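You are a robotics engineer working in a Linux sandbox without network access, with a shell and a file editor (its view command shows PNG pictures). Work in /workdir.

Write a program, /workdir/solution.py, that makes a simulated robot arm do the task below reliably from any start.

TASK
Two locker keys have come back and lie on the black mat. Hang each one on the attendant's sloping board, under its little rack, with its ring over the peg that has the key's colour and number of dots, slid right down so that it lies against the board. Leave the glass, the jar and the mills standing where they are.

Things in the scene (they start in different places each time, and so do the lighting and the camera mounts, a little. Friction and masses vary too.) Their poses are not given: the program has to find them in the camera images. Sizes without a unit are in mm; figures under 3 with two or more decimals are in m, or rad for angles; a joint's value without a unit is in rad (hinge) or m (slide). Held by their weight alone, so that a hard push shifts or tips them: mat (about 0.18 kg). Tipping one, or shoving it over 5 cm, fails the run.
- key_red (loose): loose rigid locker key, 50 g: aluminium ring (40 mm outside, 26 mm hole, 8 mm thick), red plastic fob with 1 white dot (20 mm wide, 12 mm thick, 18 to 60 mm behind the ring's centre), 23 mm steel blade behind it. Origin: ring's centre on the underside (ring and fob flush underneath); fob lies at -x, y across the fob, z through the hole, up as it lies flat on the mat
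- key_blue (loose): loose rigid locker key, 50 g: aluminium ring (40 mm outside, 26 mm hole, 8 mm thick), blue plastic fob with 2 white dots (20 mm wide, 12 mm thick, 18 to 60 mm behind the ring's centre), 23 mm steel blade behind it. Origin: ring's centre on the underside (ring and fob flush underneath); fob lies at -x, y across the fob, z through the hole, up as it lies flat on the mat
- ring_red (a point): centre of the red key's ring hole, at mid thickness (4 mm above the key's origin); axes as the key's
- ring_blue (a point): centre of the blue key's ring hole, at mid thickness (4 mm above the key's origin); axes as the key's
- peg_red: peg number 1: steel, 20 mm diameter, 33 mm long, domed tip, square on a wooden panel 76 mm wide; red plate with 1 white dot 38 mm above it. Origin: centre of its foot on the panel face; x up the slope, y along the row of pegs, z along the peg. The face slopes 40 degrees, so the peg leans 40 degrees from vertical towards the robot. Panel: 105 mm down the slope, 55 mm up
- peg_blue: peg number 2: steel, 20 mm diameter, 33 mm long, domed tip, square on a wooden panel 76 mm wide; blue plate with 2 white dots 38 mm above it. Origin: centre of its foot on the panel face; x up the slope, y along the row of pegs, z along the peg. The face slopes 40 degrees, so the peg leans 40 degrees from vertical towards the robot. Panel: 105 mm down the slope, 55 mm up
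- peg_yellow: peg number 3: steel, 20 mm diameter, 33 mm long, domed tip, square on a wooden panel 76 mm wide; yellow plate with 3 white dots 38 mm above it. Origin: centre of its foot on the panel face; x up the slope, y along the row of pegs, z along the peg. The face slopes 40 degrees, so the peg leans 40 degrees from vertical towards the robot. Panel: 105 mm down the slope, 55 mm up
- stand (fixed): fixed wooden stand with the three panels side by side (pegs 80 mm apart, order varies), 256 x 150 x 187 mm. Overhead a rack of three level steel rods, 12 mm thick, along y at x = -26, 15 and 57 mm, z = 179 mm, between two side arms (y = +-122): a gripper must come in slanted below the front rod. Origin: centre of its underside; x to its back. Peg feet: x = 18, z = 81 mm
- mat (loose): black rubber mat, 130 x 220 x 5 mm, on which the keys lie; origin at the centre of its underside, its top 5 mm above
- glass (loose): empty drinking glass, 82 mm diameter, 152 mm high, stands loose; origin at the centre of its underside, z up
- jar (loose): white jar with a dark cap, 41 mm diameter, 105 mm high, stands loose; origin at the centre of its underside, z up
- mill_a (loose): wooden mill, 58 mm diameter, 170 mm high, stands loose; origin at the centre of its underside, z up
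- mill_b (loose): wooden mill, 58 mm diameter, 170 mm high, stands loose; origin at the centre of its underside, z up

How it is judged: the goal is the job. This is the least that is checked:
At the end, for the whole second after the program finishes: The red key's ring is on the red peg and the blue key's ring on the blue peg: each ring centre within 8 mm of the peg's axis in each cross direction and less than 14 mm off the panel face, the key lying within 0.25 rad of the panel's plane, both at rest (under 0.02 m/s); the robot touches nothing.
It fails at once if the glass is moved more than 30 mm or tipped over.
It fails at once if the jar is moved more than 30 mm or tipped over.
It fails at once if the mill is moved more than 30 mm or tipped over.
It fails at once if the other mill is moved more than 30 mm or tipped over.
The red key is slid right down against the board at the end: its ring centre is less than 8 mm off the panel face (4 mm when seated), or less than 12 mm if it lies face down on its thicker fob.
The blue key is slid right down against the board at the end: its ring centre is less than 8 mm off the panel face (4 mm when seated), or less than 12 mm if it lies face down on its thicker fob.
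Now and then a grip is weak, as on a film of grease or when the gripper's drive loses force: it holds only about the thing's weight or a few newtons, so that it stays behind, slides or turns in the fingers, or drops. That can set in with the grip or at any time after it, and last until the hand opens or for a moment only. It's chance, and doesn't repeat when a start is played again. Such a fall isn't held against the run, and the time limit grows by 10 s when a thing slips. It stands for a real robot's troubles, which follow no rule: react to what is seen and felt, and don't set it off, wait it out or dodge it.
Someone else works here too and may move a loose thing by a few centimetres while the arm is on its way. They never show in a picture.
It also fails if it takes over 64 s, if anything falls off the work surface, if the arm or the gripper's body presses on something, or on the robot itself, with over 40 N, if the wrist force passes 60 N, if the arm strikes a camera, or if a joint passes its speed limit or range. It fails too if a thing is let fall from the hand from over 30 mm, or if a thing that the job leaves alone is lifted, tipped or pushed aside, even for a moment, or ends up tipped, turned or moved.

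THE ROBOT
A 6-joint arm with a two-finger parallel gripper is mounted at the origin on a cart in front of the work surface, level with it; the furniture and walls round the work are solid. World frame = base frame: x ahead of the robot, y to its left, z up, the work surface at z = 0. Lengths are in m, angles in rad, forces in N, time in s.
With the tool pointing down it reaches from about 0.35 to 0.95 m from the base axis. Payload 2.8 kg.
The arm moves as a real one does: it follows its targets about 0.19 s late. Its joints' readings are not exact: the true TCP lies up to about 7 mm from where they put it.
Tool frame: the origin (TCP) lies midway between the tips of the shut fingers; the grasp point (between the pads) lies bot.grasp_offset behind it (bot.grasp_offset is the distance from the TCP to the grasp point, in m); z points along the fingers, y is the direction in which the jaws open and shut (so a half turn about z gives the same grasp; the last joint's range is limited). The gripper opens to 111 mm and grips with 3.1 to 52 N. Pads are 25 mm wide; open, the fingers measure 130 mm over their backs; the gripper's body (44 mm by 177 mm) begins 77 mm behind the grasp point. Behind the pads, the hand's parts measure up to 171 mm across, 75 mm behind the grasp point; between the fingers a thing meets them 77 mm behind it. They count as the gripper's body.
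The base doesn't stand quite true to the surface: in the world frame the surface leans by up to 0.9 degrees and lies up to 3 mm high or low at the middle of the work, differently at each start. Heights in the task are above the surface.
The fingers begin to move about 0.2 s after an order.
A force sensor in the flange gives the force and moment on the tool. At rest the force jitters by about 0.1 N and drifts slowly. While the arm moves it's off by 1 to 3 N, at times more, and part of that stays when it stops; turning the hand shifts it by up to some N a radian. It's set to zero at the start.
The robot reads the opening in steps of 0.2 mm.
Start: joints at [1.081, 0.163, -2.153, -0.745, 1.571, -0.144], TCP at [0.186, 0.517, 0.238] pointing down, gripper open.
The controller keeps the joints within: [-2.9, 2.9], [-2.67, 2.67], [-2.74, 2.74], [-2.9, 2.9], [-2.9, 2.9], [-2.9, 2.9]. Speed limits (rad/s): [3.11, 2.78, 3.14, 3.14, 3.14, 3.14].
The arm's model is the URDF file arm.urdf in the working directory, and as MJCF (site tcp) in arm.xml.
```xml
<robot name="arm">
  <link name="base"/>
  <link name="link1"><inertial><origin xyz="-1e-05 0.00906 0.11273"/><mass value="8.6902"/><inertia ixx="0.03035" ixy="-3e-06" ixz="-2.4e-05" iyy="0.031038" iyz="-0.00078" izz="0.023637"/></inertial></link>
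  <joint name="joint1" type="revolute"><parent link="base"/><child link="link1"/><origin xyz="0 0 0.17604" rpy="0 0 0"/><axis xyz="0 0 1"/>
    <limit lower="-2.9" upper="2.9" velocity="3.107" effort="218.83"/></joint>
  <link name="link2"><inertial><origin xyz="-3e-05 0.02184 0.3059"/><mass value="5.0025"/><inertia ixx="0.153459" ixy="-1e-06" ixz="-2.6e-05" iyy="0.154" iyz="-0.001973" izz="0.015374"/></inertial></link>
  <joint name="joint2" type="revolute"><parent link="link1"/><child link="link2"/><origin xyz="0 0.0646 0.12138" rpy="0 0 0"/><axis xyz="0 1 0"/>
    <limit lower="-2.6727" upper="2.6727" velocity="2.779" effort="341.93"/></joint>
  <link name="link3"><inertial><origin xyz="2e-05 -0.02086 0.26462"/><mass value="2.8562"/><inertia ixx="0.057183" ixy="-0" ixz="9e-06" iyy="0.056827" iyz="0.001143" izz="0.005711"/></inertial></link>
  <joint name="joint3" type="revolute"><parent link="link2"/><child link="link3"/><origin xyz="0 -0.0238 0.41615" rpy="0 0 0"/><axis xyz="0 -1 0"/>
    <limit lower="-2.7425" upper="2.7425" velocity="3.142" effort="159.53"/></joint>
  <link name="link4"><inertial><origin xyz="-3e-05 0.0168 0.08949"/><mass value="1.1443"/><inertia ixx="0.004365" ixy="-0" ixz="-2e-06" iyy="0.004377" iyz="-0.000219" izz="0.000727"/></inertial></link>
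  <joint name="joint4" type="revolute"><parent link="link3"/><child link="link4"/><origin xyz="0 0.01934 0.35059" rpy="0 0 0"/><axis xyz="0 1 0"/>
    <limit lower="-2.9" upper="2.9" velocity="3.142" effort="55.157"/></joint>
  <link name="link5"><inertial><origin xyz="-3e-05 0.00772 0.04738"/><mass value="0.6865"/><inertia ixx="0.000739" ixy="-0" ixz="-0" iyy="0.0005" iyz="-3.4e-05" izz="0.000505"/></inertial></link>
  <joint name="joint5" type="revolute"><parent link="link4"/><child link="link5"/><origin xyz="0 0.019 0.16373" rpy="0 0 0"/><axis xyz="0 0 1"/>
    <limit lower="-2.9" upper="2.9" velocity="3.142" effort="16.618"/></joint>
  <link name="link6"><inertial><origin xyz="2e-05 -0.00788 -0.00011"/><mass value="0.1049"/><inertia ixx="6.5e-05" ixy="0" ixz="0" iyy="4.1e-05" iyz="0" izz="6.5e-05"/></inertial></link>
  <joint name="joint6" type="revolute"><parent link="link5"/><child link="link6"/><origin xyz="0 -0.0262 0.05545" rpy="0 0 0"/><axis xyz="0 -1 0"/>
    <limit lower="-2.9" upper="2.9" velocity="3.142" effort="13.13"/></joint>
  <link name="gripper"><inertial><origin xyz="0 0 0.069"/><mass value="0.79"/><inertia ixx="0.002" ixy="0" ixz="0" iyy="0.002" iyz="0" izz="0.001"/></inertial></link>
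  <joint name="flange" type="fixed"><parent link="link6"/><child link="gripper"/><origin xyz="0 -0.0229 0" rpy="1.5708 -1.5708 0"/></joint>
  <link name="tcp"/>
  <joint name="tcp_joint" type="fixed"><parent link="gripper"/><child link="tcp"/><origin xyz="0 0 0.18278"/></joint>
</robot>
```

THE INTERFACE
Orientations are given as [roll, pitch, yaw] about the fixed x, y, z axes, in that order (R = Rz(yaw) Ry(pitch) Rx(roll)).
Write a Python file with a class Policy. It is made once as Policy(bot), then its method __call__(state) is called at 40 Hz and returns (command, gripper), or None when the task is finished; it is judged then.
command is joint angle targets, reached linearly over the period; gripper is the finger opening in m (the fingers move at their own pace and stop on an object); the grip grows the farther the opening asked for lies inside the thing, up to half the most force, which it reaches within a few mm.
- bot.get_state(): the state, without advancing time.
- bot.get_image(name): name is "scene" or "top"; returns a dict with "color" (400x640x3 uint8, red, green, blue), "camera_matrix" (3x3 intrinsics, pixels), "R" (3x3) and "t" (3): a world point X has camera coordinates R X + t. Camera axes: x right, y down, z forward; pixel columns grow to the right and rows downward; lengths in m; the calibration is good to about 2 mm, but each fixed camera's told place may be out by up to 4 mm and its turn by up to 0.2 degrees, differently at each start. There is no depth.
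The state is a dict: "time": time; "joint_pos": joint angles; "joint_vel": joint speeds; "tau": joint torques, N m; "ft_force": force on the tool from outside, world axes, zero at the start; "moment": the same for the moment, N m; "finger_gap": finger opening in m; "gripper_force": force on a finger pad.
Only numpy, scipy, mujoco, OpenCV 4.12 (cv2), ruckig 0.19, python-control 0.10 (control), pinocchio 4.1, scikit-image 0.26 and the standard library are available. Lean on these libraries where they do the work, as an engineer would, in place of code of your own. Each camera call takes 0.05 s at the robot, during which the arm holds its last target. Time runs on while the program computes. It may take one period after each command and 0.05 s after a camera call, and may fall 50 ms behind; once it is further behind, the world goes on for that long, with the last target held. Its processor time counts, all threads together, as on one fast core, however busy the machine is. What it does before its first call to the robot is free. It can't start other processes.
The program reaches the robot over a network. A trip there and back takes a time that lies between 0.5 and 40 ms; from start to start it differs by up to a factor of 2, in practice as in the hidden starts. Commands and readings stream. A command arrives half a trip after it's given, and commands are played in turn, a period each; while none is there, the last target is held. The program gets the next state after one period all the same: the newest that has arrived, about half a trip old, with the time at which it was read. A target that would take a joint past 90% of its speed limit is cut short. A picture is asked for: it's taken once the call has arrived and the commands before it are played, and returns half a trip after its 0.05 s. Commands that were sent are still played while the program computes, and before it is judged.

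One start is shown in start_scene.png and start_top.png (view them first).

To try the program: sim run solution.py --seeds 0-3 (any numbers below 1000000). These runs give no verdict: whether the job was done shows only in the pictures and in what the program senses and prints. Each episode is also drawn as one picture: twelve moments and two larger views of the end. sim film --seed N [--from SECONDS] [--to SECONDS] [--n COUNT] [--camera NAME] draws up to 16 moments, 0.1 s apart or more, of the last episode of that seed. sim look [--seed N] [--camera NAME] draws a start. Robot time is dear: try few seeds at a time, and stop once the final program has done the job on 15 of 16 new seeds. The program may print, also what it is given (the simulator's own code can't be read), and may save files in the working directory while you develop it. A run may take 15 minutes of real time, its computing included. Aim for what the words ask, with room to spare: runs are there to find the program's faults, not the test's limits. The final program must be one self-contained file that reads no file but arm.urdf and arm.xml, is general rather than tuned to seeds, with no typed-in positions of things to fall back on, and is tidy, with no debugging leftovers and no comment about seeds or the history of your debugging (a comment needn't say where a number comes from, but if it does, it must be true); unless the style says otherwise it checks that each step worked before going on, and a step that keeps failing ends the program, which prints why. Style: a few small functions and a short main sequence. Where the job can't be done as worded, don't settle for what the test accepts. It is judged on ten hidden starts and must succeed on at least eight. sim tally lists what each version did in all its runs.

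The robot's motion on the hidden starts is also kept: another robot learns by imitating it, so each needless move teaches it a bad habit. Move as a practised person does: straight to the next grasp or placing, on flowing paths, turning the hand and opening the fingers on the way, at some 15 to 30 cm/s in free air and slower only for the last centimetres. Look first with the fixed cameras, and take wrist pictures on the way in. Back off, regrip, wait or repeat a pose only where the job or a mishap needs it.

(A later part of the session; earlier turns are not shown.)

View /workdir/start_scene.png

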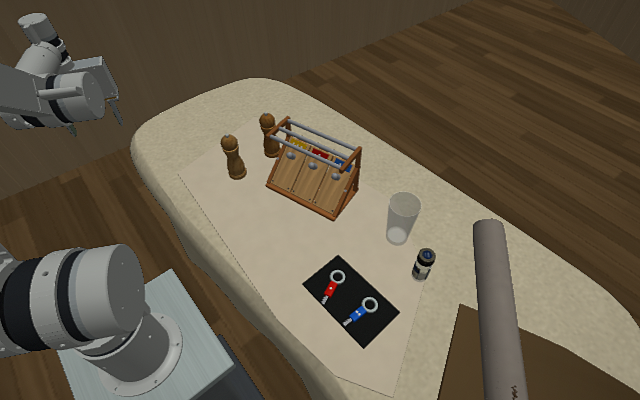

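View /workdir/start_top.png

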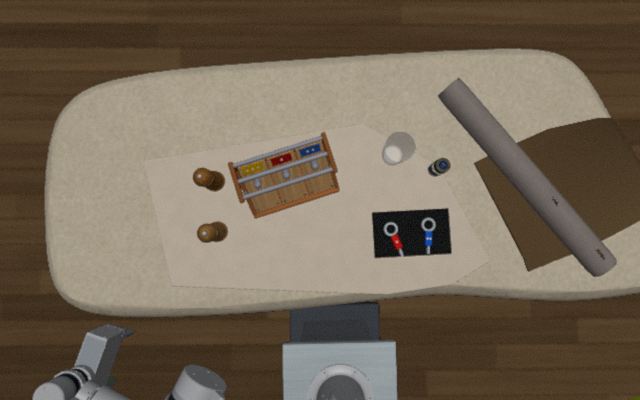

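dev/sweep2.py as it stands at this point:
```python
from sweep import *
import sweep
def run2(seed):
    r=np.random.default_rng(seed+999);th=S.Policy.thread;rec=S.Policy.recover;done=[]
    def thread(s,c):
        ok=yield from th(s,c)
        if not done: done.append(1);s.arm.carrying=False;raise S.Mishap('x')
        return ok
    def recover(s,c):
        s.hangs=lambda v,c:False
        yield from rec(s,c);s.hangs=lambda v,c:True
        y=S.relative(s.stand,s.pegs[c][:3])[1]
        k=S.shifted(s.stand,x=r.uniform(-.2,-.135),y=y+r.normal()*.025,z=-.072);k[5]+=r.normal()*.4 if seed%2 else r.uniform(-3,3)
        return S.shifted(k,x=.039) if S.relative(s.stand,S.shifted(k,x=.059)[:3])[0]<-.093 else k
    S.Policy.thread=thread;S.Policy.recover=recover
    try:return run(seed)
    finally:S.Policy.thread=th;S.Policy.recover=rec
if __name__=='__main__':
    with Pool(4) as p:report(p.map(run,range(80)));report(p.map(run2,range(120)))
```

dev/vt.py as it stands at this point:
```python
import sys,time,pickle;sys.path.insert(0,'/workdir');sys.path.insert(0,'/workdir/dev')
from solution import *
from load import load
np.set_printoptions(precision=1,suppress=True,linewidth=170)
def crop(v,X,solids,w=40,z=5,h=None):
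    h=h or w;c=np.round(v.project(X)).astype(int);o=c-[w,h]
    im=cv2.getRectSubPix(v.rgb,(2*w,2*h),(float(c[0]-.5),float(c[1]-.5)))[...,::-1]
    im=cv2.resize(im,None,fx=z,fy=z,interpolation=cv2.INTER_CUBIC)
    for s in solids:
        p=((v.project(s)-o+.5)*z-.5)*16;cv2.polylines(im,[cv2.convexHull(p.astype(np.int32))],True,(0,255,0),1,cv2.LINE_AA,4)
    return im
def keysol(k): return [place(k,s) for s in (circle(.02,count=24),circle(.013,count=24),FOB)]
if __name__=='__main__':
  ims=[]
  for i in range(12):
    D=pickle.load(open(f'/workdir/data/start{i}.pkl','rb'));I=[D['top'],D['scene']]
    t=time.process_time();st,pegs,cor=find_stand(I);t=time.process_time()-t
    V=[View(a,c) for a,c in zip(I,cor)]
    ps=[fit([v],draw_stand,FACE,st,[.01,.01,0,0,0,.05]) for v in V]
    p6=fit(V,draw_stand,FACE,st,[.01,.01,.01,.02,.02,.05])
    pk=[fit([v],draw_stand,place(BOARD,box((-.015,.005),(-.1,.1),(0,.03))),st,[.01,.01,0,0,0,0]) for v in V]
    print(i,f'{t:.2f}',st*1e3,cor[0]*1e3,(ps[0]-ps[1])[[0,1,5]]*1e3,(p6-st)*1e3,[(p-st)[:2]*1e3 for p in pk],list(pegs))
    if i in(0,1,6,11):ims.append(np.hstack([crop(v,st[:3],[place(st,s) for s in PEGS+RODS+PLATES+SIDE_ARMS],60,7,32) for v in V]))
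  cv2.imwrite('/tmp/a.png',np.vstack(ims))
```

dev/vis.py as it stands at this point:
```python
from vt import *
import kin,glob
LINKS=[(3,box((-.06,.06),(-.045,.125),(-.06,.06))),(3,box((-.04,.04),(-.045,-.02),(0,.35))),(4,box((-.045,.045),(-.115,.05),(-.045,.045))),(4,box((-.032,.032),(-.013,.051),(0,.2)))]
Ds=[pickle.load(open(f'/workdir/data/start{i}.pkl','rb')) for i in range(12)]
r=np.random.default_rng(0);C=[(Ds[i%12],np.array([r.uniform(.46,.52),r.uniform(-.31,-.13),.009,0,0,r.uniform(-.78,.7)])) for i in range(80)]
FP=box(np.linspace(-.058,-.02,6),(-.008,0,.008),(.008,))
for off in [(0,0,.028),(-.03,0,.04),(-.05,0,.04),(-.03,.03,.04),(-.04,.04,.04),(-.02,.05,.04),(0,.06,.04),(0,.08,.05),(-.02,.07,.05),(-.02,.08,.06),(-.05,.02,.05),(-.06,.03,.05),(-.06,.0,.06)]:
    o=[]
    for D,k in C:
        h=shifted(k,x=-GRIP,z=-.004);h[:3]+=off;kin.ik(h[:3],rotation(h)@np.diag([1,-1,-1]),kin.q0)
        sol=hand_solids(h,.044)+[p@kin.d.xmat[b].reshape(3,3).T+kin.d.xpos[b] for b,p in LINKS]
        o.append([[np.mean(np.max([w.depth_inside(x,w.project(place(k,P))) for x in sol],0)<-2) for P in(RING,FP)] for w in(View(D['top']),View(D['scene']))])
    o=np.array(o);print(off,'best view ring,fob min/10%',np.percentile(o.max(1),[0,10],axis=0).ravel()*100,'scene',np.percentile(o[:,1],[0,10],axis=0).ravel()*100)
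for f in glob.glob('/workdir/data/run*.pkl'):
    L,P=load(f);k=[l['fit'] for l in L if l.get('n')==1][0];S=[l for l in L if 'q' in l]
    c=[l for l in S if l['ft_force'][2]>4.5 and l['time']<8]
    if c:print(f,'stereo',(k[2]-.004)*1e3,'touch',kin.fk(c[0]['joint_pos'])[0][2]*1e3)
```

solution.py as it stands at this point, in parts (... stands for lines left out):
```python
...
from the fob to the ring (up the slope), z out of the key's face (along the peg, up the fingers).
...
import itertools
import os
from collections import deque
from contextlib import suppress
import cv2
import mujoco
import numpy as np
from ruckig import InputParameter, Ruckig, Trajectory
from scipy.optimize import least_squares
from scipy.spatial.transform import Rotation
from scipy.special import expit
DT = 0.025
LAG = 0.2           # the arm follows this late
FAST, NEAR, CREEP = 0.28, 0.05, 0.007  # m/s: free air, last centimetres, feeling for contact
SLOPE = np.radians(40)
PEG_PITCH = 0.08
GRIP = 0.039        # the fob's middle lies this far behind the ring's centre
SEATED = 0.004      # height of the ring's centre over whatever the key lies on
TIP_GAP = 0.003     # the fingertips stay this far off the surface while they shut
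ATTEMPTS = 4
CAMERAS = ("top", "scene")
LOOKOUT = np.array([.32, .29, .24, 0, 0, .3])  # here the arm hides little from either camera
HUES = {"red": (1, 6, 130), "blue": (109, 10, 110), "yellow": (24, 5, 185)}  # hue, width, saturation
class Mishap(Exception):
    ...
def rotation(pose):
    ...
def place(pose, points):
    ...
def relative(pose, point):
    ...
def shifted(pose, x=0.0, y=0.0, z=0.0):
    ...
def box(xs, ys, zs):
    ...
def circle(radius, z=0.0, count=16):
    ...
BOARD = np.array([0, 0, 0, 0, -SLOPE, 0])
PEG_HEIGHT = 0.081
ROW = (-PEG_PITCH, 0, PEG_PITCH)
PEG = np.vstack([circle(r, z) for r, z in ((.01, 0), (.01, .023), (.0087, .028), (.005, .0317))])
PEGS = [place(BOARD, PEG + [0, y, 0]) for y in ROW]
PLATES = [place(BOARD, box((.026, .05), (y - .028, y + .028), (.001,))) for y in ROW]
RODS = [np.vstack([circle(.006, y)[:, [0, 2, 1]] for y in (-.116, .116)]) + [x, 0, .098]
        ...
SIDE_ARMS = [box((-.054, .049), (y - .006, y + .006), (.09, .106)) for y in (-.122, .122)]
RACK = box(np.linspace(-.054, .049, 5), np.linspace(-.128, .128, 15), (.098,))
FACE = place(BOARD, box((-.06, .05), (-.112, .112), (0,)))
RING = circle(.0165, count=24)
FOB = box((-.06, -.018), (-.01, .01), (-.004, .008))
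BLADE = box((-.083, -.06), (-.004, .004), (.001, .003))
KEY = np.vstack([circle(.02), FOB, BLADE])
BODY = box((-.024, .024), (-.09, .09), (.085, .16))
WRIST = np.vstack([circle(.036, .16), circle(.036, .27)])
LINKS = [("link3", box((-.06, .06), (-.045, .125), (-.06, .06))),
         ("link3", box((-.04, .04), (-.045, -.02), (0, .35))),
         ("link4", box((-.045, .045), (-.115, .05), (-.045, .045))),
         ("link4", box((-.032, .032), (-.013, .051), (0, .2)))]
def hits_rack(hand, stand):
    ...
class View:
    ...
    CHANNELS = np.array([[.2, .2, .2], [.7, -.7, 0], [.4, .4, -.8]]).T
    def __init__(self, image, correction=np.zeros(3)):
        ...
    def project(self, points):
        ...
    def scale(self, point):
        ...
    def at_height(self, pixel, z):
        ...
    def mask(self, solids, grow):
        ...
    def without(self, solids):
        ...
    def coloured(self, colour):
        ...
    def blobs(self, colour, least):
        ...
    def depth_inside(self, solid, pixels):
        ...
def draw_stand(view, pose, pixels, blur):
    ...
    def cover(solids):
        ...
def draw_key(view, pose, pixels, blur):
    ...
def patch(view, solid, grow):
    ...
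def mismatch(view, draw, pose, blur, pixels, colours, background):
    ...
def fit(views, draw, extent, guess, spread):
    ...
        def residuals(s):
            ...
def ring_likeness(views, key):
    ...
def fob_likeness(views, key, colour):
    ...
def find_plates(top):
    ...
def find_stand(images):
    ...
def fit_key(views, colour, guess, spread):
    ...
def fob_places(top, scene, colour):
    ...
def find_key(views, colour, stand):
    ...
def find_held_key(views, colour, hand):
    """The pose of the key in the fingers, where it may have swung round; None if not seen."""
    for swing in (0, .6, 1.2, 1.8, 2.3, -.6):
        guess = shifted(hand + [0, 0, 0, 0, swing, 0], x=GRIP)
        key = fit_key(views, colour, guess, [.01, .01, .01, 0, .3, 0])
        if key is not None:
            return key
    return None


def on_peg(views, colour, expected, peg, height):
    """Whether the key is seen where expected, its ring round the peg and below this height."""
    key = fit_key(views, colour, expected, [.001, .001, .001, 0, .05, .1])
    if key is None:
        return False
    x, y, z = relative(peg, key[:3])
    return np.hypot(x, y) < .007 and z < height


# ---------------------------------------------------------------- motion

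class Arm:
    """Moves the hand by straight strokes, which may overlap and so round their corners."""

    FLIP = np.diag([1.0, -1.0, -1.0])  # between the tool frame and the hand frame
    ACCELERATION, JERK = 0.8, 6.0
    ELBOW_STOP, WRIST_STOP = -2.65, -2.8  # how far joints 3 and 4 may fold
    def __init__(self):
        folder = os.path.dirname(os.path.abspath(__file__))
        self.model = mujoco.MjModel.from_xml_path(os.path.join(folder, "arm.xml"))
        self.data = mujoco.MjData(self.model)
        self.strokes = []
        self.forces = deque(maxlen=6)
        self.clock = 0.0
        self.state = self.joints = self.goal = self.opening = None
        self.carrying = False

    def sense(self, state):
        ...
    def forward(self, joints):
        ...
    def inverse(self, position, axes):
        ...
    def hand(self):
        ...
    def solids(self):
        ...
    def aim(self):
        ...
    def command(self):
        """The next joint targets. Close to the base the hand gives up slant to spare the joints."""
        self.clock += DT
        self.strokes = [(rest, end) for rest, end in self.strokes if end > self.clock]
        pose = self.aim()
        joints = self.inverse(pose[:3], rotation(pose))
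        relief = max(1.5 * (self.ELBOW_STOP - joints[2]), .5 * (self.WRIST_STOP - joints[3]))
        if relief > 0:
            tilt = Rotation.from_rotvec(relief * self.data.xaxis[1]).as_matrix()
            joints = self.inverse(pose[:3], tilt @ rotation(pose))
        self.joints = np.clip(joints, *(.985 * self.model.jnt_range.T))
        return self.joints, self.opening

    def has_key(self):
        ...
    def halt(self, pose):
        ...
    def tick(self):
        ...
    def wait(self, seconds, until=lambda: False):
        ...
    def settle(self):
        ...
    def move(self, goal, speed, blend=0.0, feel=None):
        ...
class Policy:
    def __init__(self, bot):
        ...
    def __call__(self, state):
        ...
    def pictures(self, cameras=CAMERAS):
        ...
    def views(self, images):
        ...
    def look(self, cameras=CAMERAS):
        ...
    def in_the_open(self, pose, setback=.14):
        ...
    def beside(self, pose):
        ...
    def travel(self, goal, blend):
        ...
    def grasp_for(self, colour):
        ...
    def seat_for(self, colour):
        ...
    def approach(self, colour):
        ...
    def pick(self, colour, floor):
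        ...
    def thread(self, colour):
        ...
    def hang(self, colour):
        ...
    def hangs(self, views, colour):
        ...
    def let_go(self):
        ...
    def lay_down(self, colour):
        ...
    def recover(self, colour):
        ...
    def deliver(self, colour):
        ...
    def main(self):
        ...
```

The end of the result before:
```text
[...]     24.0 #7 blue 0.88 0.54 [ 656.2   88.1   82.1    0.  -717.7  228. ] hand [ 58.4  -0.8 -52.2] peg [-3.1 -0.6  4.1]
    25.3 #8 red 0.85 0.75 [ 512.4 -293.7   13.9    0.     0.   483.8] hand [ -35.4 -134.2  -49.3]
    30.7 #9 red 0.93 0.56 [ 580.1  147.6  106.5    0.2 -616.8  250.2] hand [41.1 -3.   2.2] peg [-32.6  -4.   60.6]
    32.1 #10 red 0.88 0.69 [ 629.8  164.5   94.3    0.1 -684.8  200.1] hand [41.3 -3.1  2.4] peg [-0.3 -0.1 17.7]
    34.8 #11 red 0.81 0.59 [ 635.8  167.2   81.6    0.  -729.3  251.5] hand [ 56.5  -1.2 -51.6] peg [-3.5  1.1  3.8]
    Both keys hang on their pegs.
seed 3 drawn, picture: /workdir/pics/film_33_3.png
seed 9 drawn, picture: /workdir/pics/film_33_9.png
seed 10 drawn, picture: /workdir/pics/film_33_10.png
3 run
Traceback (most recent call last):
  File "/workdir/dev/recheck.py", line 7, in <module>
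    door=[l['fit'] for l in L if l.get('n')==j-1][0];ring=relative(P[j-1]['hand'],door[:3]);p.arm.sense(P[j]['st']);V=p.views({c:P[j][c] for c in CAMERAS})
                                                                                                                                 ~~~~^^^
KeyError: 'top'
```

```bash
cd /workdir; python - <<'E'
s=open('/workdir/solution.py').read()
def rep(a,b):
    global s
    assert a in s,a
    s=s.replace(a,b)
rep("    ACCELERATION, JERK = 0.8, 6.0\n","    ACCELERATION, JERK, JOINT_SPEED = 0.8, 6.0, 1.9\n")
rep("        self.clock = 0.0\n","        self.clock, self.pace = 0.0, 1.0  # the strokes' time runs slow to spare a fast joint\n")
rep("self.clock += DT\n","self.clock += self.pace * DT\n")
rep("        self.joints = np.clip(joints, *(.985 * self.model.jnt_range.T))\n","""        joints = np.clip(joints, *(.985 * self.model.jnt_range.T))
        speed = max(abs(joints - self.joints).max() / DT, 1e-3)
        self.joints, self.pace = joints, min(1.0, self.pace * self.JOINT_SPEED / speed)
""")
rep("""        if key is not None:
            return key
    return None
""","""        if key is not None and np.linalg.norm(shifted(key, x=-GRIP)[:3] - hand[:3]) < .025:
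            return key
    return None
""")
open('/workdir/solution.py','w').write(s)
E
cd dev; OMP_NUM_THREADS=1 python sweep2.py | cut -c1-200; cat > moved.py <<'E'
from vt import *
import glob
MAT=box((-.065,.065),(-.11,.11),(0,))
def matpose(v):
    g=cv2.GaussianBlur(v.rgb,(0,0),.7).max(2).astype(float);y0,x0=185,360;g=g[y0:275,x0:500]
    from skimage.measure import find_contours
    c=max(find_contours(g,(np.percentile(g,10)+np.percentile(g,80))/2),key=lambda c:cv2.contourArea(c.astype('f4')) if (c[0]==c[-1]).all() else 0)
    p=np.array([v.at_height(q[::-1]+[x0,y0],.005)[:2] for q in c])*1e3;M=cv2.moments(cv2.convexHull(p.astype('f4')))
    return np.array([M['m10']/M['m00'],M['m01']/M['m00'],np.degrees(.5*np.arctan2(2*M['mu11'],M['mu02']-M['mu20']))])
for f in sorted(glob.glob('/workdir/data/run*.pkl')):
    L,P=load(f);print(f,matpose(View(P[-1]['top']))-matpose(View(P[0]['top'])))
E
python moved.py; cat ../solution.py; awk 'length>100' ../solution.py
```

```text
rack [(64, 22, 10.625), (41, 22, 10.375), (66, 22, 10.125), (37, 22, 19.525), (23, 22, 19.525)] median 31 hits 0 / 80
board [(64, 44, 11.475), (23, 44, 20.375), (37, 44, 20.375), (59, 44, 20.775), (12, 44, 11.025)] median 51 hits 0 / 80
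self [(3, 46, 12.325), (34, 51, 12.475), (53, 51, 12.425), (29, 53, 12.275), (44, 56, 12.225)] median 77 hits 0 / 80
table [(63, 49, 11.275), (12, 49, 11.025), (54, 49, 11.175), (66, 49, 10.975), (64, 49, 11.475)] median 49 hits 0 / 80
mills [(12, 14, 8.775), (63, 16, 9.075), (55, 17, 11.325), (41, 20, 10.775), (78, 23, 18.425)] median 65 hits 0 / 80
things [(79, 16, 19.825), (56, 21, 10.525), (10, 24, 20.725), (17, 30, 10.725), (14, 38, 10.875)] median 82 hits 0 / 80
[-0.773 -0.146 -2.693 -2.834  1.521 -1.429] [ 1.081  1.301 -2.03  -0.745  1.882  0.269] 1.904611822947392 21.975
visible door/seat x top/scene [1.    0.792 1.    0.871 1.    1.   ]
rack [(114, 1, 20.375), (76, 8, 20.375), (80, 10, 21.025), (68, 11, 21.175), (18, 12, 21.175)] median 31 hits 1 / 120
board [(108, 37, 19.775), (78, 39, 20.775), (62, 40, 19.425), (2, 41, 19.725), (41, 44, 23.775)] median 51 hits 0 / 120
self [(34, 41, 22.375), (85, 44, 12.125), (111, 44, 12.325), (103, 45, 12.125), (25, 45, 12.475)] median 63 hits 0 / 120
table [(63, 49, 23.725), (66, 49, 27.225), (12, 49, 11.025), (54, 49, 25.825), (82, 49, 23.875)] median 49 hits 0 / 120
mills [(63, -22, 19.275), (66, -22, 21.775), (105, -20, 19.325), (98, -13, 20.675), (12, -10, 20.375)] median 59 hits 7 / 120
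things [(56, -3, 20.125), (79, 16, 32.625), (10, 24, 35.525), (117, 27, 10.825), (17, 30, 24.025)] median 80 hits 1 / 120
[-0.773 -0.283 -2.701 -2.834  1.307 -2.806] [ 1.081  1.301 -2.019 -0.409  1.896  2.837] 1.9303249013985124 37.625
visible door/seat x top/scene [1.    0.792 1.    0.792 1.    1.   ]
/workdir/data/run119202.pkl [ 0.5 -0.4  0. ]
/workdir/data/run120427.pkl [ 0.7 -0.5 -0.2]
/workdir/data/run126267.pkl [ 0.2 -0.1  0. ]
/workdir/data/run129745.pkl [-0. -0.  0.]
/workdir/data/run131606.pkl [ 0.2 -0.2  0.4]
/workdir/data/run133684.pkl [ 0.1 -0.   0.1]
/workdir/data/run142241.pkl [ 0.3 -0.1  0.1]
/workdir/data/run145134.pkl [ 0.1 -0.1  0.1]
/workdir/data/run156924.pkl [ 0.6  0.  -0.3]
/workdir/data/run164144.pkl [ 0.5 -0.3 -0.1]
"""Hang the red and the blue locker key on their pegs.

A pose is [x, y, z, roll, pitch, yaw]. Key, peg and hand frames share one convention: x points
from the fob to the ring (up the slope), z out of the key's face (along the peg, up the fingers).
"""
import itertools
import os
from collections import deque
from contextlib import suppress

import cv2
import mujoco
import numpy as np
from ruckig import InputParameter, Ruckig, Trajectory
from scipy.optimize import least_squares
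from scipy.spatial.transform import Rotation
from scipy.special import expit

DT = 0.025
LAG = 0.2           # the arm follows this late
FAST, NEAR, CREEP = 0.28, 0.05, 0.007  # m/s: free air, last centimetres, feeling for contact
SLOPE = np.radians(40)
PEG_PITCH = 0.08
GRIP = 0.039        # the fob's middle lies this far behind the ring's centre
SEATED = 0.004      # height of the ring's centre over whatever the key lies on
TIP_GAP = 0.003     # the fingertips stay this far off the surface while they shut
ATTEMPTS = 4
CAMERAS = ("top", "scene")
LOOKOUT = np.array([.32, .29, .24, 0, 0, .3])  # here the arm hides little from either camera
HUES = {"red": (1, 6, 130), "blue": (109, 10, 110), "yellow": (24, 5, 185)}  # hue, width, saturation


class Mishap(Exception):
    """A step did not work."""


# ---------------------------------------------------------------- geometry

def rotation(pose):
    return Rotation.from_euler("xyz", pose[3:]).as_matrix()


def place(pose, points):
    """World coordinates of points given in the pose's frame."""
    return np.asarray(points) @ rotation(pose).T + pose[:3]


def relative(pose, point):
    """A world point in the pose's frame."""
    return (point - pose[:3]) @ rotation(pose)


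def shifted(pose, x=0.0, y=0.0, z=0.0):
    return np.r_[place(pose, [x, y, z]), pose[3:]]


def box(xs, ys, zs):
    return np.array(list(itertools.product(xs, ys, zs)), float)


def circle(radius, z=0.0, count=16):
    a = np.arange(count) * 2 * np.pi / count
    return np.c_[radius * np.cos(a), radius * np.sin(a), np.full(count, z)]


# Convex solids, as their corners. The stand's frame is at the middle peg's foot, and level.
BOARD = np.array([0, 0, 0, 0, -SLOPE, 0])
PEG_HEIGHT = 0.081
ROW = (-PEG_PITCH, 0, PEG_PITCH)
PEG = np.vstack([circle(r, z) for r, z in ((.01, 0), (.01, .023), (.0087, .028), (.005, .0317))])
PEGS = [place(BOARD, PEG + [0, y, 0]) for y in ROW]
PLATES = [place(BOARD, box((.026, .05), (y - .028, y + .028), (.001,))) for y in ROW]
RODS = [np.vstack([circle(.006, y)[:, [0, 2, 1]] for y in (-.116, .116)]) + [x, 0, .098]
        for x in (-.044, -.003, .039)]
SIDE_ARMS = [box((-.054, .049), (y - .006, y + .006), (.09, .106)) for y in (-.122, .122)]
RACK = box(np.linspace(-.054, .049, 5), np.linspace(-.128, .128, 15), (.098,))
FACE = place(BOARD, box((-.06, .05), (-.112, .112), (0,)))
RING = circle(.0165, count=24)
FOB = box((-.06, -.018), (-.01, .01), (-.004, .008))
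BLADE = box((-.083, -.06), (-.004, .004), (.001, .003))
KEY = np.vstack([circle(.02), FOB, BLADE])
BODY = box((-.024, .024), (-.09, .09), (.085, .16))
WRIST = np.vstack([circle(.036, .16), circle(.036, .27)])
LINKS = [("link3", box((-.06, .06), (-.045, .125), (-.06, .06))),
         ("link3", box((-.04, .04), (-.045, -.02), (0, .35))),
         ("link4", box((-.045, .045), (-.115, .05), (-.045, .045))),
         ("link4", box((-.032, .032), (-.013, .051), (0, .2)))]


def hits_rack(hand, stand):
    """Whether the hand's body would meet the rack on its way down to this pose."""
    x, y, z = relative(hand, place(stand, RACK)).T
    return ((abs(x) < .032) & (abs(y) < .098) & (z > .08)).any()


# ---------------------------------------------------------------- vision

class View:
    """One picture, with its camera moved by a correction."""

    # Brightness counts for less than colour, because shading changes it.
    CHANNELS = np.array([[.2, .2, .2], [.7, -.7, 0], [.4, .4, -.8]]).T

    def __init__(self, image, correction=np.zeros(3)):
        self.rgb, self.K, self.R = image["color"], image["camera_matrix"], image["R"]
        self.origin = correction - self.R.T @ image["t"]
        self.hsv = cv2.split(cv2.cvtColor(self.rgb, cv2.COLOR_RGB2HSV).astype(np.int16))
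        self.clear = np.ones(self.rgb.shape[:2], bool)
        self.background = np.zeros_like(self.rgb)

    def project(self, points):
        p = (points - self.origin) @ (self.K @ self.R).T
        return p[..., :2] / p[..., 2:]

    def scale(self, point):
        """Pixels per metre at a point."""
        return self.K[0, 0] / (self.R[2] @ (point - self.origin))

    def at_height(self, pixel, z):
        ray = self.R.T @ np.linalg.solve(self.K, np.r_[pixel, 1])
        return self.origin + np.multiply.outer((z - self.origin[2]) / ray[2], ray)

    def mask(self, solids, grow):
        mask = np.zeros(self.clear.shape, np.uint8)
        for solid in solids:
            hull = cv2.convexHull(np.round(16 * self.project(solid)).astype(np.int32))
            cv2.fillConvexPoly(mask, hull, 1, shift=4)
            cv2.polylines(mask, [hull], True, 1, max(1, 2 * grow), shift=4)
        return mask > 0

    def without(self, solids):
        """Leave out what these solids cover, and estimate what lies behind small things."""
        self.clear = ~self.mask(solids, 1)
        rows, cols = np.nonzero(~self.clear)
        voided = self.rgb.copy()
        voided[rows, cols] = 255 * ((rows + cols) % 2)[:, None]  # a chequer leaves medians alone
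        self.background = cv2.medianBlur(voided, 25)
        return self

    def coloured(self, colour):
        hue, width, saturation = HUES[colour]
        h, s, v = self.hsv
        return (abs((h - hue + 90) % 180 - 90) < width) & (s > saturation) & (v > 50) & self.clear

    def blobs(self, colour, least):
        """Centres of the patches of a colour, largest first."""
        _, _, stats, centres = cv2.connectedComponentsWithStats(self.coloured(colour).view(np.uint8))
        areas = stats[1:, cv2.CC_STAT_AREA]
        return [centres[1 + i] for i in np.argsort(-areas) if areas[i] >= least]

    def depth_inside(self, solid, pixels):
        """How many pixels each of these lies inside a convex solid's outline."""
        corners = self.project(solid)
        corners = corners[cv2.convexHull(corners.astype(np.float32), returnPoints=False)[:, 0]]
        edges = np.roll(corners, -1, axis=0) - corners
        normals = edges[:, ::-1] * [-1, 1] / np.hypot(*edges.T)[:, None]
        return (normals @ pixels.T - (normals * corners).sum(1)[:, None]).min(0)


def draw_stand(view, pose, pixels, blur):
    """The share of each pixel that each differently coloured part takes."""
    def cover(solids):
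        return expit(np.max([view.depth_inside(place(pose, s), pixels) for s in solids], 0) / blur)
    arms = cover(SIDE_ARMS)
    steel = cover(PEGS + RODS) * (1 - arms)
    return np.column_stack([arms, steel] + [cover([p]) * (1 - arms - steel) for p in PLATES])


def draw_key(view, pose, pixels, blur):
    fob = expit(view.depth_inside(place(pose, FOB), pixels) / blur)
    inside = view.depth_inside(place(pose, RING), pixels)
    half = .0037 * view.scale(pose[:3])
    ring = expit((inside + half) / blur) - expit((inside - half) / blur)
    blade = expit(view.depth_inside(place(pose, BLADE), pixels) / blur)
    return np.c_[(ring + blade) * (1 - fob), fob]


def patch(view, solid, grow):
    """The usable pixels round a solid, their colours and their background's."""
    rows, cols = np.nonzero(view.mask([solid], grow) & view.clear)
    return (np.c_[cols, rows], view.rgb[rows, cols] @ View.CHANNELS,
            view.background[rows, cols] @ View.CHANNELS)


def mismatch(view, draw, pose, blur, pixels, colours, background):
    """Picture less drawing, with each part painted in the colour that suits best."""
    parts = draw(view, pose, pixels, blur)
    rest = 1 - parts.sum(1, keepdims=True)
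    shares, wanted = np.c_[parts, rest], colours - rest * background
    paint = np.linalg.solve(shares.T @ shares + .01 * np.eye(shares.shape[1]), shares.T @ wanted)
    return (wanted - shares @ paint).ravel()


def fit(views, draw, extent, guess, spread):
    """Move a drawing onto the pictures, coarse to fine. A spread of 0 holds that coordinate."""
    spread = np.asarray(spread, float)
    free = np.diag(spread)[spread > 0]
    step = np.zeros(len(free))
    coarse, fine = (1.2, 7, 3), (.45, 3, 1)
    for blur, grow, stride in (coarse, fine) if spread[0] > .005 else (fine,):
        solid = place(guess + step @ free, extent)
        patches = [[a[::stride] for a in patch(view, solid, grow)] for view in views]

        def residuals(s):
            errors = np.concatenate([mismatch(view, draw, guess + s @ free, blur, *p)
                                     for view, p in zip(views, patches)]) / 12
            return np.r_[errors / (1 + errors ** 2) ** .25, s]
        step = least_squares(residuals, step, method="lm", x_scale=1.0, ftol=1e-3,
                             max_nfev=10 * (len(step) + 1)).x
    return guess + step @ free


def ring_likeness(views, key):
    """The share of the ring's place that is bright, of one tint and unlike its background."""
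    hits = [np.zeros(5)]
    for view in views:
        pixels, colours, background = patch(view, place(key, RING), 1)
        on = abs(view.depth_inside(place(key, RING), pixels)) < .7
        if on.any():
            colours, background = colours[on], background[on]
            contrast = np.linalg.norm(colours - background, axis=1)
            tint = np.linalg.norm(colours[:, 1:] - np.median(colours[:, 1:], 0), axis=1)
            hits.append((colours[:, 0] > 35) & (contrast > 11) & (tint < 18))
    return np.concatenate(hits).mean()


def fob_likeness(views, key, colour):
    """The share of the fob's place that has the key's colour."""
    hits = [view.coloured(colour)[view.mask([place(key, FOB)], 0) & view.clear] for view in views]
    return np.concatenate(hits + [np.zeros(5)]).mean()


def find_plates(top):
    """The plates' colours and places from right to left: three colours in an evenly spaced row."""
    height = PEG_HEIGHT + PLATES[1][:, 2].mean()
    seen = [[(c, top.at_height(b, height)) for b in top.blobs(c, 30)[:5]] for c in HUES]
    rows = [sorted(row, key=lambda plate: plate[1][1]) for row in itertools.product(*seen)]
    for row in rows:
        colours, (a, b, c) = zip(*row)
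        if abs(np.linalg.norm(c - a) - 2 * PEG_PITCH) + np.linalg.norm(a + c - 2 * b) < .03:
            return colours, np.array([a, b, c])
    raise Mishap("the row of coloured plates is not in sight")


def find_stand(images):
    """The stand's pose, its pegs' by colour, and the shifts that make the cameras agree on it."""
    views = [View(images[name]) for name in CAMERAS]
    colours, plates = find_plates(views[0])
    along = plates[2] - plates[0]
    guess = np.r_[plates.mean(0), 0, 0, np.arctan2(-along[0], along[1])]
    guess = shifted(guess, *-PLATES[1].mean(0))
    poses = [fit([view], draw_stand, FACE, guess, [.01, .01, 0, 0, 0, .05]) for view in views]
    if np.linalg.norm(poses[0][:3] - poses[1][:3]) > .025:
        raise Mishap("the cameras disagree about the stand")
    stand = np.mean(poses, 0)
    pegs = {c: shifted(stand, y=y) + BOARD for c, y in zip(colours, ROW)}
    return stand, pegs, {name: stand[:3] - pose[:3] for name, pose in zip(CAMERAS, poses)}


def fit_key(views, colour, guess, spread):
    """The key's pose near a guess, or None if it is not to be seen there."""
    key = fit(views, draw_key, KEY, guess, spread)
    return key if ring_likeness(views, key) > .55 and fob_likeness(views, key, colour) > .25 else None


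def fob_places(top, scene, colour):
    """Where a fob may be: where both cameras see its colour, else on the table if only one does."""
    heights = np.arange(.01, .12, .002)
    seen = [view.blobs(colour, 15)[:3] for view in (top, scene)]
    for a, b in itertools.product(*seen):
        a, b = top.at_height(a, heights), scene.at_height(b, heights)
        miss = np.linalg.norm(a - b, axis=1)
        if miss.min() < .015:
            yield (a + b)[miss.argmin()] / 2
    for view, blobs in zip((top, scene), seen):
        yield from (view.at_height(blob, heights[0]) for blob in blobs)


def find_key(views, colour, stand):
    """The pose of a key that lies anywhere on the mat, the table or the board."""
    for fob in fob_places(*views, colour):
        x, y, _ = relative(stand, fob)
        propped = x > -.15 and abs(y) < .15
        raised = propped and fob[2] > .024
        plane = Rotation.from_euler("xyz", (stand + raised * BOARD)[3:])
        turns = plane * Rotation.from_euler("z", np.arange(0, 2 * np.pi, np.pi / 10))
        guesses = [shifted(np.r_[fob, angles], x=GRIP, z=-.006) for angles in turns.as_euler("xyz")]
< truncated lines 314-378 >
...ata, jacobian[:3], jacobian[3:], 0)
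            error = np.r_[position - here, Rotation.from_matrix(axes @ actual.T).as_rotvec()]
            joints += np.linalg.solve(jacobian.T @ jacobian + 1e-5 * np.eye(6), jacobian.T @ error)
        return joints

    def hand(self):
        """The hand's pose by the joint readings."""
        position, actual = self.forward(self.state["joint_pos"])
        return np.r_[position, Rotation.from_matrix(actual).as_euler("xyz")]

    def solids(self):
        """Convex solids round the parts of the robot that can hide a key."""
        hand, half = self.hand(), self.state["finger_gap"] / 2
        fingers = [box((-.012, .012), (s * half, s * (half + .01)), (0, .088)) for s in (-1, 1)]
        links = [solid @ self.data.body(name).xmat.reshape(3, 3).T + self.data.body(name).xpos
                 for name, solid in LINKS]
        return links + [place(hand, solid) for solid in fingers + [BODY, WRIST]]

    def aim(self):
        """The pose commanded now: the goal, less what the strokes have yet to do."""
        return self.goal - sum(rest(self.clock) for rest, _ in self.strokes)

    def command(self):
        """The next joint targets. Close to the base the hand gives up slant to spare the joints."""
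        self.clock += self.pace * DT
        self.strokes = [(rest, end) for rest, end in self.strokes if end > self.clock]
        pose = self.aim()
        joints = self.inverse(pose[:3], rotation(pose))
        relief = max(1.5 * (self.ELBOW_STOP - joints[2]), .5 * (self.WRIST_STOP - joints[3]))
        if relief > 0:
            tilt = Rotation.from_rotvec(relief * self.data.xaxis[1]).as_matrix()
            joints = self.inverse(pose[:3], tilt @ rotation(pose))
        joints = np.clip(joints, *(.985 * self.model.jnt_range.T))
        speed = max(abs(joints - self.joints).max() / DT, 1e-3)
        self.joints, self.pace = joints, min(1.0, self.pace * self.JOINT_SPEED / speed)
        return self.joints, self.opening

    def has_key(self):
        return .017 < self.state["finger_gap"] < .023

    def halt(self, pose):
        self.goal, self.strokes = pose, []

    def tick(self):
        yield
        if self.carrying and self.state["finger_gap"] < .015:
            self.carrying = False
            self.halt(shifted(self.aim(), z=.008))
            raise Mishap("the key slipped out of the fingers")

    def wait(self, seconds, until=lambda: False):
        for _ in range(round(seconds / DT)):
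            if until():
                return
            yield from self.tick()

    def settle(self):
        yield from self.wait(.6, lambda: abs(self.state["joint_vel"]).max() < .03)

    def move(self, goal, speed, blend=0.0, feel=None):
        """Start a stroke, and return when only the share `blend` of its braking is left.

        With `feel`, stop at that force along the fingers, and return the pose of the contact.
        """
        step, start = goal - self.goal, self.clock
        length = max(np.linalg.norm(step[:3]), np.linalg.norm(step[3:] * [.35, .35, .2]), 1e-5)
        limits, path = InputParameter(1), Trajectory(1)
        limits.current_position, limits.target_position = [1.0], [0.0]
        limits.max_velocity = [speed / length]
        limits.max_acceleration, limits.max_jerk = [self.ACCELERATION / length], [self.JERK / length]
        Ruckig(1).calculate(limits, path)
        self.goal = goal
        self.strokes.append((lambda t: step * path.at_time(t - start)[0][0], start + path.duration))
        braking = min(path.duration / 2, path.duration - length / speed)
        rest = np.mean(self.forces, 0)
        finish = start + path.duration - blend * braking + (LAG if feel and not blend else 0)
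        while self.clock < finish:
            yield from self.tick()
            if feel and (self.state["ft_force"] - rest) @ rotation(goal)[:, 2] > feel:
                contact = self.hand()
                contact[3:] = self.aim()[3:]
                self.halt(shifted(contact, z=TIP_GAP))
                yield from self.wait(.1)
                return contact
        return None


# ---------------------------------------------------------------- the job

class Policy:
    def __init__(self, bot):
        self.bot, self.arm = bot, Arm()
        self.stand = self.pegs = self.corrections = None
        self.keys = {}     # where each key that is still to be hung was last seen lying
        self.spots = {}    # the hand's pose where each key was first picked up
        self.mat_height = None  # by the joint readings, once it has been felt
        self.swing = 0.0   # how far the held key has turned in the fingers, ring downwards
        self.steps = self.main()

    def __call__(self, state):
        self.arm.sense(state)
        try:
            next(self.steps)
        except StopIteration:
            return None
        except Mishap as reason:
            print(f"Stopped: {reason}.")
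            return None
        return self.arm.command()

    def pictures(self, cameras=CAMERAS):
        images = {name: self.bot.get_image(name) for name in cameras}
        self.arm.sense(self.bot.get_state())
        return images

    def views(self, images):
        """Corrected views, without what the robot and the stand's fittings cover."""
        solids = [place(self.stand, solid) for solid in PEGS + PLATES + RODS + SIDE_ARMS]
        return [View(image, self.corrections[name]).without(solids + self.arm.solids())
                for name, image in images.items()]

    def look(self, cameras=CAMERAS):
        return self.views(self.pictures(cameras))

    def in_the_open(self, pose, setback=.14):
        """The nearest pose that keeps the hand off the rack and the arm off its own base."""
        pose = pose.copy()
        pose[5] = self.stand[5] + np.clip(pose[5] - self.stand[5], -.3, .3)
        pose[:2] *= max(1, .42 / np.linalg.norm(pose[:2]))
        pose[:3] -= max(0, relative(self.stand, pose[:3])[0] + setback) * rotation(self.stand)[:, 0]
        return pose

    def beside(self, pose):
        """A pose from which the hand hides nothing under `pose` from the scene camera."""
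        return self.in_the_open(pose + [-.02, .08, .055, 0, 0, 0])

    def travel(self, goal, blend):
        start = self.arm.goal
        turning = abs(goal[5] - start[5]) > 1.3
        if turning or np.linalg.norm(goal[:2] - start[:2]) > .13:
            via = (start + goal) / 2
            via[2] = max(start[2], goal[2])
            yield from self.arm.move(self.in_the_open(via, .19 if turning else .14), FAST, blend=1)
        yield from self.arm.move(goal, FAST, blend)

    def grasp_for(self, colour):
        """The hand's pose with the fingertips level with the key's underside, and its opening."""
        grasp = shifted(self.keys[colour], x=-GRIP, z=-SEATED)
        joint1 = np.arctan2(grasp[1], grasp[0]) - .17
        grasp[5] = joint1 + np.clip((grasp[5] - joint1 + np.pi) % (2 * np.pi) - np.pi, -2.8, 2.8)
        others = [relative(grasp, place(k, KEY)) for c, k in self.keys.items() if c != colour]
        room = min((abs(y) for points in others for x, y, _ in points if abs(x) < .025), default=1)
        return grasp, np.clip(2 * (room - .013), .034, .044)

    def seat_for(self, colour):
        """The key's pose on its peg. It may come in a little askew, from the robot's side, which
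        keeps the wide hand away from what stands left and right of the board."""
        seat = shifted(self.pegs[colour], z=SEATED)
        skew = np.arctan2(seat[1], seat[0]) - seat[5]
        seat[5] += np.sign(skew) * np.clip(abs(skew) - .1, 0, .25)
        return seat

    def approach(self, colour):
        """Head for the key, and see on the way in whether it still lies where it did."""
        grasp, self.arm.opening = self.grasp_for(colour)
        yield from self.travel(self.beside(grasp), blend=.8)
        key = fit_key(self.look(["scene"]), colour, self.keys[colour], [.003, .003, 0, 0, 0, .1])
        if key is None:
            print(f"The {colour} key has been moved.")
            key = find_key(self.look(), colour, self.stand)
        self.keys[colour] = key

    def pick(self, colour, floor):
        """Lower the fingertips to just off the surface, grip and lift.

        Returns the surface's height, which is felt for unless `floor` gives it.
        """
        arm = self.arm
        grasp, arm.opening = self.grasp_for(colour)
        if hits_rack(grasp, self.stand):
            raise Mishap(f"the {colour} key lies where the hand would hit the rack")
        depth, speed = -.014, CREEP
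        if floor is not None:
            grasp[2], depth, speed = floor, TIP_GAP, 2 * CREEP
        yield from self.travel(shifted(grasp, z=.038), blend=.8)
        yield from arm.move(shifted(grasp, z=.012), NEAR, blend=.7)
        contact = yield from arm.move(shifted(grasp, z=depth), speed, feel=3)
        arm.opening = .008
        yield from arm.wait(.7, lambda: arm.has_key() and arm.state["gripper_force"] > 15)
        if not arm.has_key():
            raise Mishap(f"the fingers missed the {colour} key's fob")
        self.spots.setdefault(colour, arm.goal)
        self.swing, arm.carrying = 0.0, True
        yield from arm.move(shifted(arm.goal, z=.06), FAST, blend=1)
        return floor if contact is None else contact[2]

    def thread(self, colour):
        """See how the ring sits in the hand and slide it down the peg; say whether it went on."""
        arm, peg = self.arm, self.pegs[colour]
        yield from arm.settle()
        views, hand = self.look(), arm.hand()
        key = find_held_key(views, colour, hand)
        self.swing = 1.2 if key is None else key[4] - hand[4]
        if abs(self.swing) > .4:
            raise Mishap(f"the {colour} key has turned in the fingers")
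        ring = relative(hand, key[:3])
        seat = shifted(self.seat_for(colour), *-ring)
        axis = np.r_[rotation(peg)[:, 2], 0, 0, 0]
        mouth = seat + .044 * axis
        # Joint friction carries the hand a little past this corner, so aim short of it.
        yield from arm.move(mouth + .07 * (arm.goal - mouth), FAST / 2, blend=.6)
        contact = yield from arm.move(seat + max(.012, ring[2] + .004) * axis, NEAR, blend=.1, feel=10)
        if not on_peg(self.look(), colour, shifted(arm.hand(), *ring), peg, .027):
            return False
        if contact is None:
            yield from arm.move(seat, 1.4 * CREEP, feel=2.5)
        return True

    def hang(self, colour):
        arm = self.arm
        door = shifted(self.seat_for(colour), x=-GRIP - .035, z=.054)
        yield from self.travel(door, blend=0)
        for again in (True, False):
            if (yield from self.thread(colour)):
                break
            yield from arm.move(shifted(arm.goal, z=.04), FAST / 2, blend=.5)
            yield from arm.move(door, FAST / 2)
            if not again:
                raise Mishap(f"the {colour} ring keeps missing its peg")
            print(f"The {colour} ring did not go down its peg.")
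        yield from self.let_go()
        yield from arm.move(door, FAST, blend=.5)
        if not self.hangs(self.look(), colour):
            raise Mishap(f"the {colour} key does not hang against the board")

    def hangs(self, views, colour):
        expected = shifted(self.seat_for(colour), x=-.002)
        return on_peg(views, colour, expected, self.pegs[colour], .0115)

    def let_go(self):
        arm = self.arm
        arm.carrying, arm.opening = False, .04
        yield from arm.wait(.8, lambda: arm.state["finger_gap"] > .024)
        yield from arm.move(shifted(arm.goal, z=.03), FAST, blend=1)

    def lay_down(self, colour):
        """Take a key back to its spot; as its low end lands, let it swing flat in a light grip."""
        arm, spot = self.arm, self.spots[colour]
        lever = .059 if self.swing > 0 else -.044
        arc = [shifted(spot, x=lever * (1 - np.cos(a)), z=lever * np.sin(a) + .003)
               for a in np.linspace(min(self.swing, 1.5), 0, 4)]
        yield from self.travel(shifted(spot, z=.075), blend=1)
        yield from arm.move(shifted(arc[0], z=.006), FAST / 2)
        arm.opening = .019
        for pose in arc[1:]:
            yield from arm.move(pose, NEAR, blend=1)
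        yield from arm.settle()

    def recover(self, colour):
        """Empty the hand and find the key again; None if it has landed on its peg."""
        arm = self.arm
        if arm.carrying:
            try:
                yield from self.lay_down(colour)
            except Mishap as reason:
                print(f"On the way back {reason}.")
        below = np.r_[arm.goal[:2], .01, 0, 0, arm.goal[5]]
        yield from self.let_go()
        if relative(self.stand, below[:3])[1] < -.2:
            yield from arm.move(self.beside(below), FAST)
            with suppress(Mishap):
                return find_key(self.look(), colour, self.stand)
        elif self.hangs(self.look(), colour):
            return None
        yield from arm.move(self.in_the_open(arm.goal + [0, 0, .06, 0, 0, 0]), FAST / 2, blend=.5)
        yield from self.travel(LOOKOUT, blend=0)
        views = self.look()
        return None if self.hangs(views, colour) else find_key(views, colour, self.stand)

    def deliver(self, colour):
        for attempt in range(ATTEMPTS):
            try:
                if attempt == 0:
                    yield from self.approach(colour)
                    self.mat_height = yield from self.pick(colour, self.mat_height)
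                else:
                    yield from self.pick(colour, None)
                yield from self.hang(colour)
                return
            except Mishap as reason:
                print(f"Attempt {attempt + 1} failed: {reason}.")
            self.keys[colour] = yield from self.recover(colour)
            if self.keys[colour] is None:
                return
        raise Mishap(f"the {colour} key could not be hung in {ATTEMPTS} attempts")

    def main(self):
        images = self.pictures()
        self.stand, self.pegs, self.corrections = find_stand(images)
        views = self.views(images)
        self.keys = {colour: find_key(views, colour, self.stand) for colour in ("red", "blue")}
        for colour in sorted(self.keys, key=lambda c: -self.keys[c][1]):
            yield from self.deliver(colour)
            del self.keys[colour]
        print("Both keys hang on their pegs.")
HUES = {"red": (1, 6, 130), "blue": (109, 10, 110), "yellow": (24, 5, 185)}  # hue, width, saturation
        _, _, stats, centres = cv2.connectedComponentsWithStats(self.coloured(colour).view(np.uint8))
    return key if ring_likeness(views, key) > .55 and fob_likeness(views, key, colour) > .25 else None
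        limits.max_acceleration, limits.max_jerk = [self.ACCELERATION / length], [self.JERK / length]
        contact = yield from arm.move(seat + max(.012, ring[2] + .004) * axis, NEAR, blend=.1, feel=10)
```

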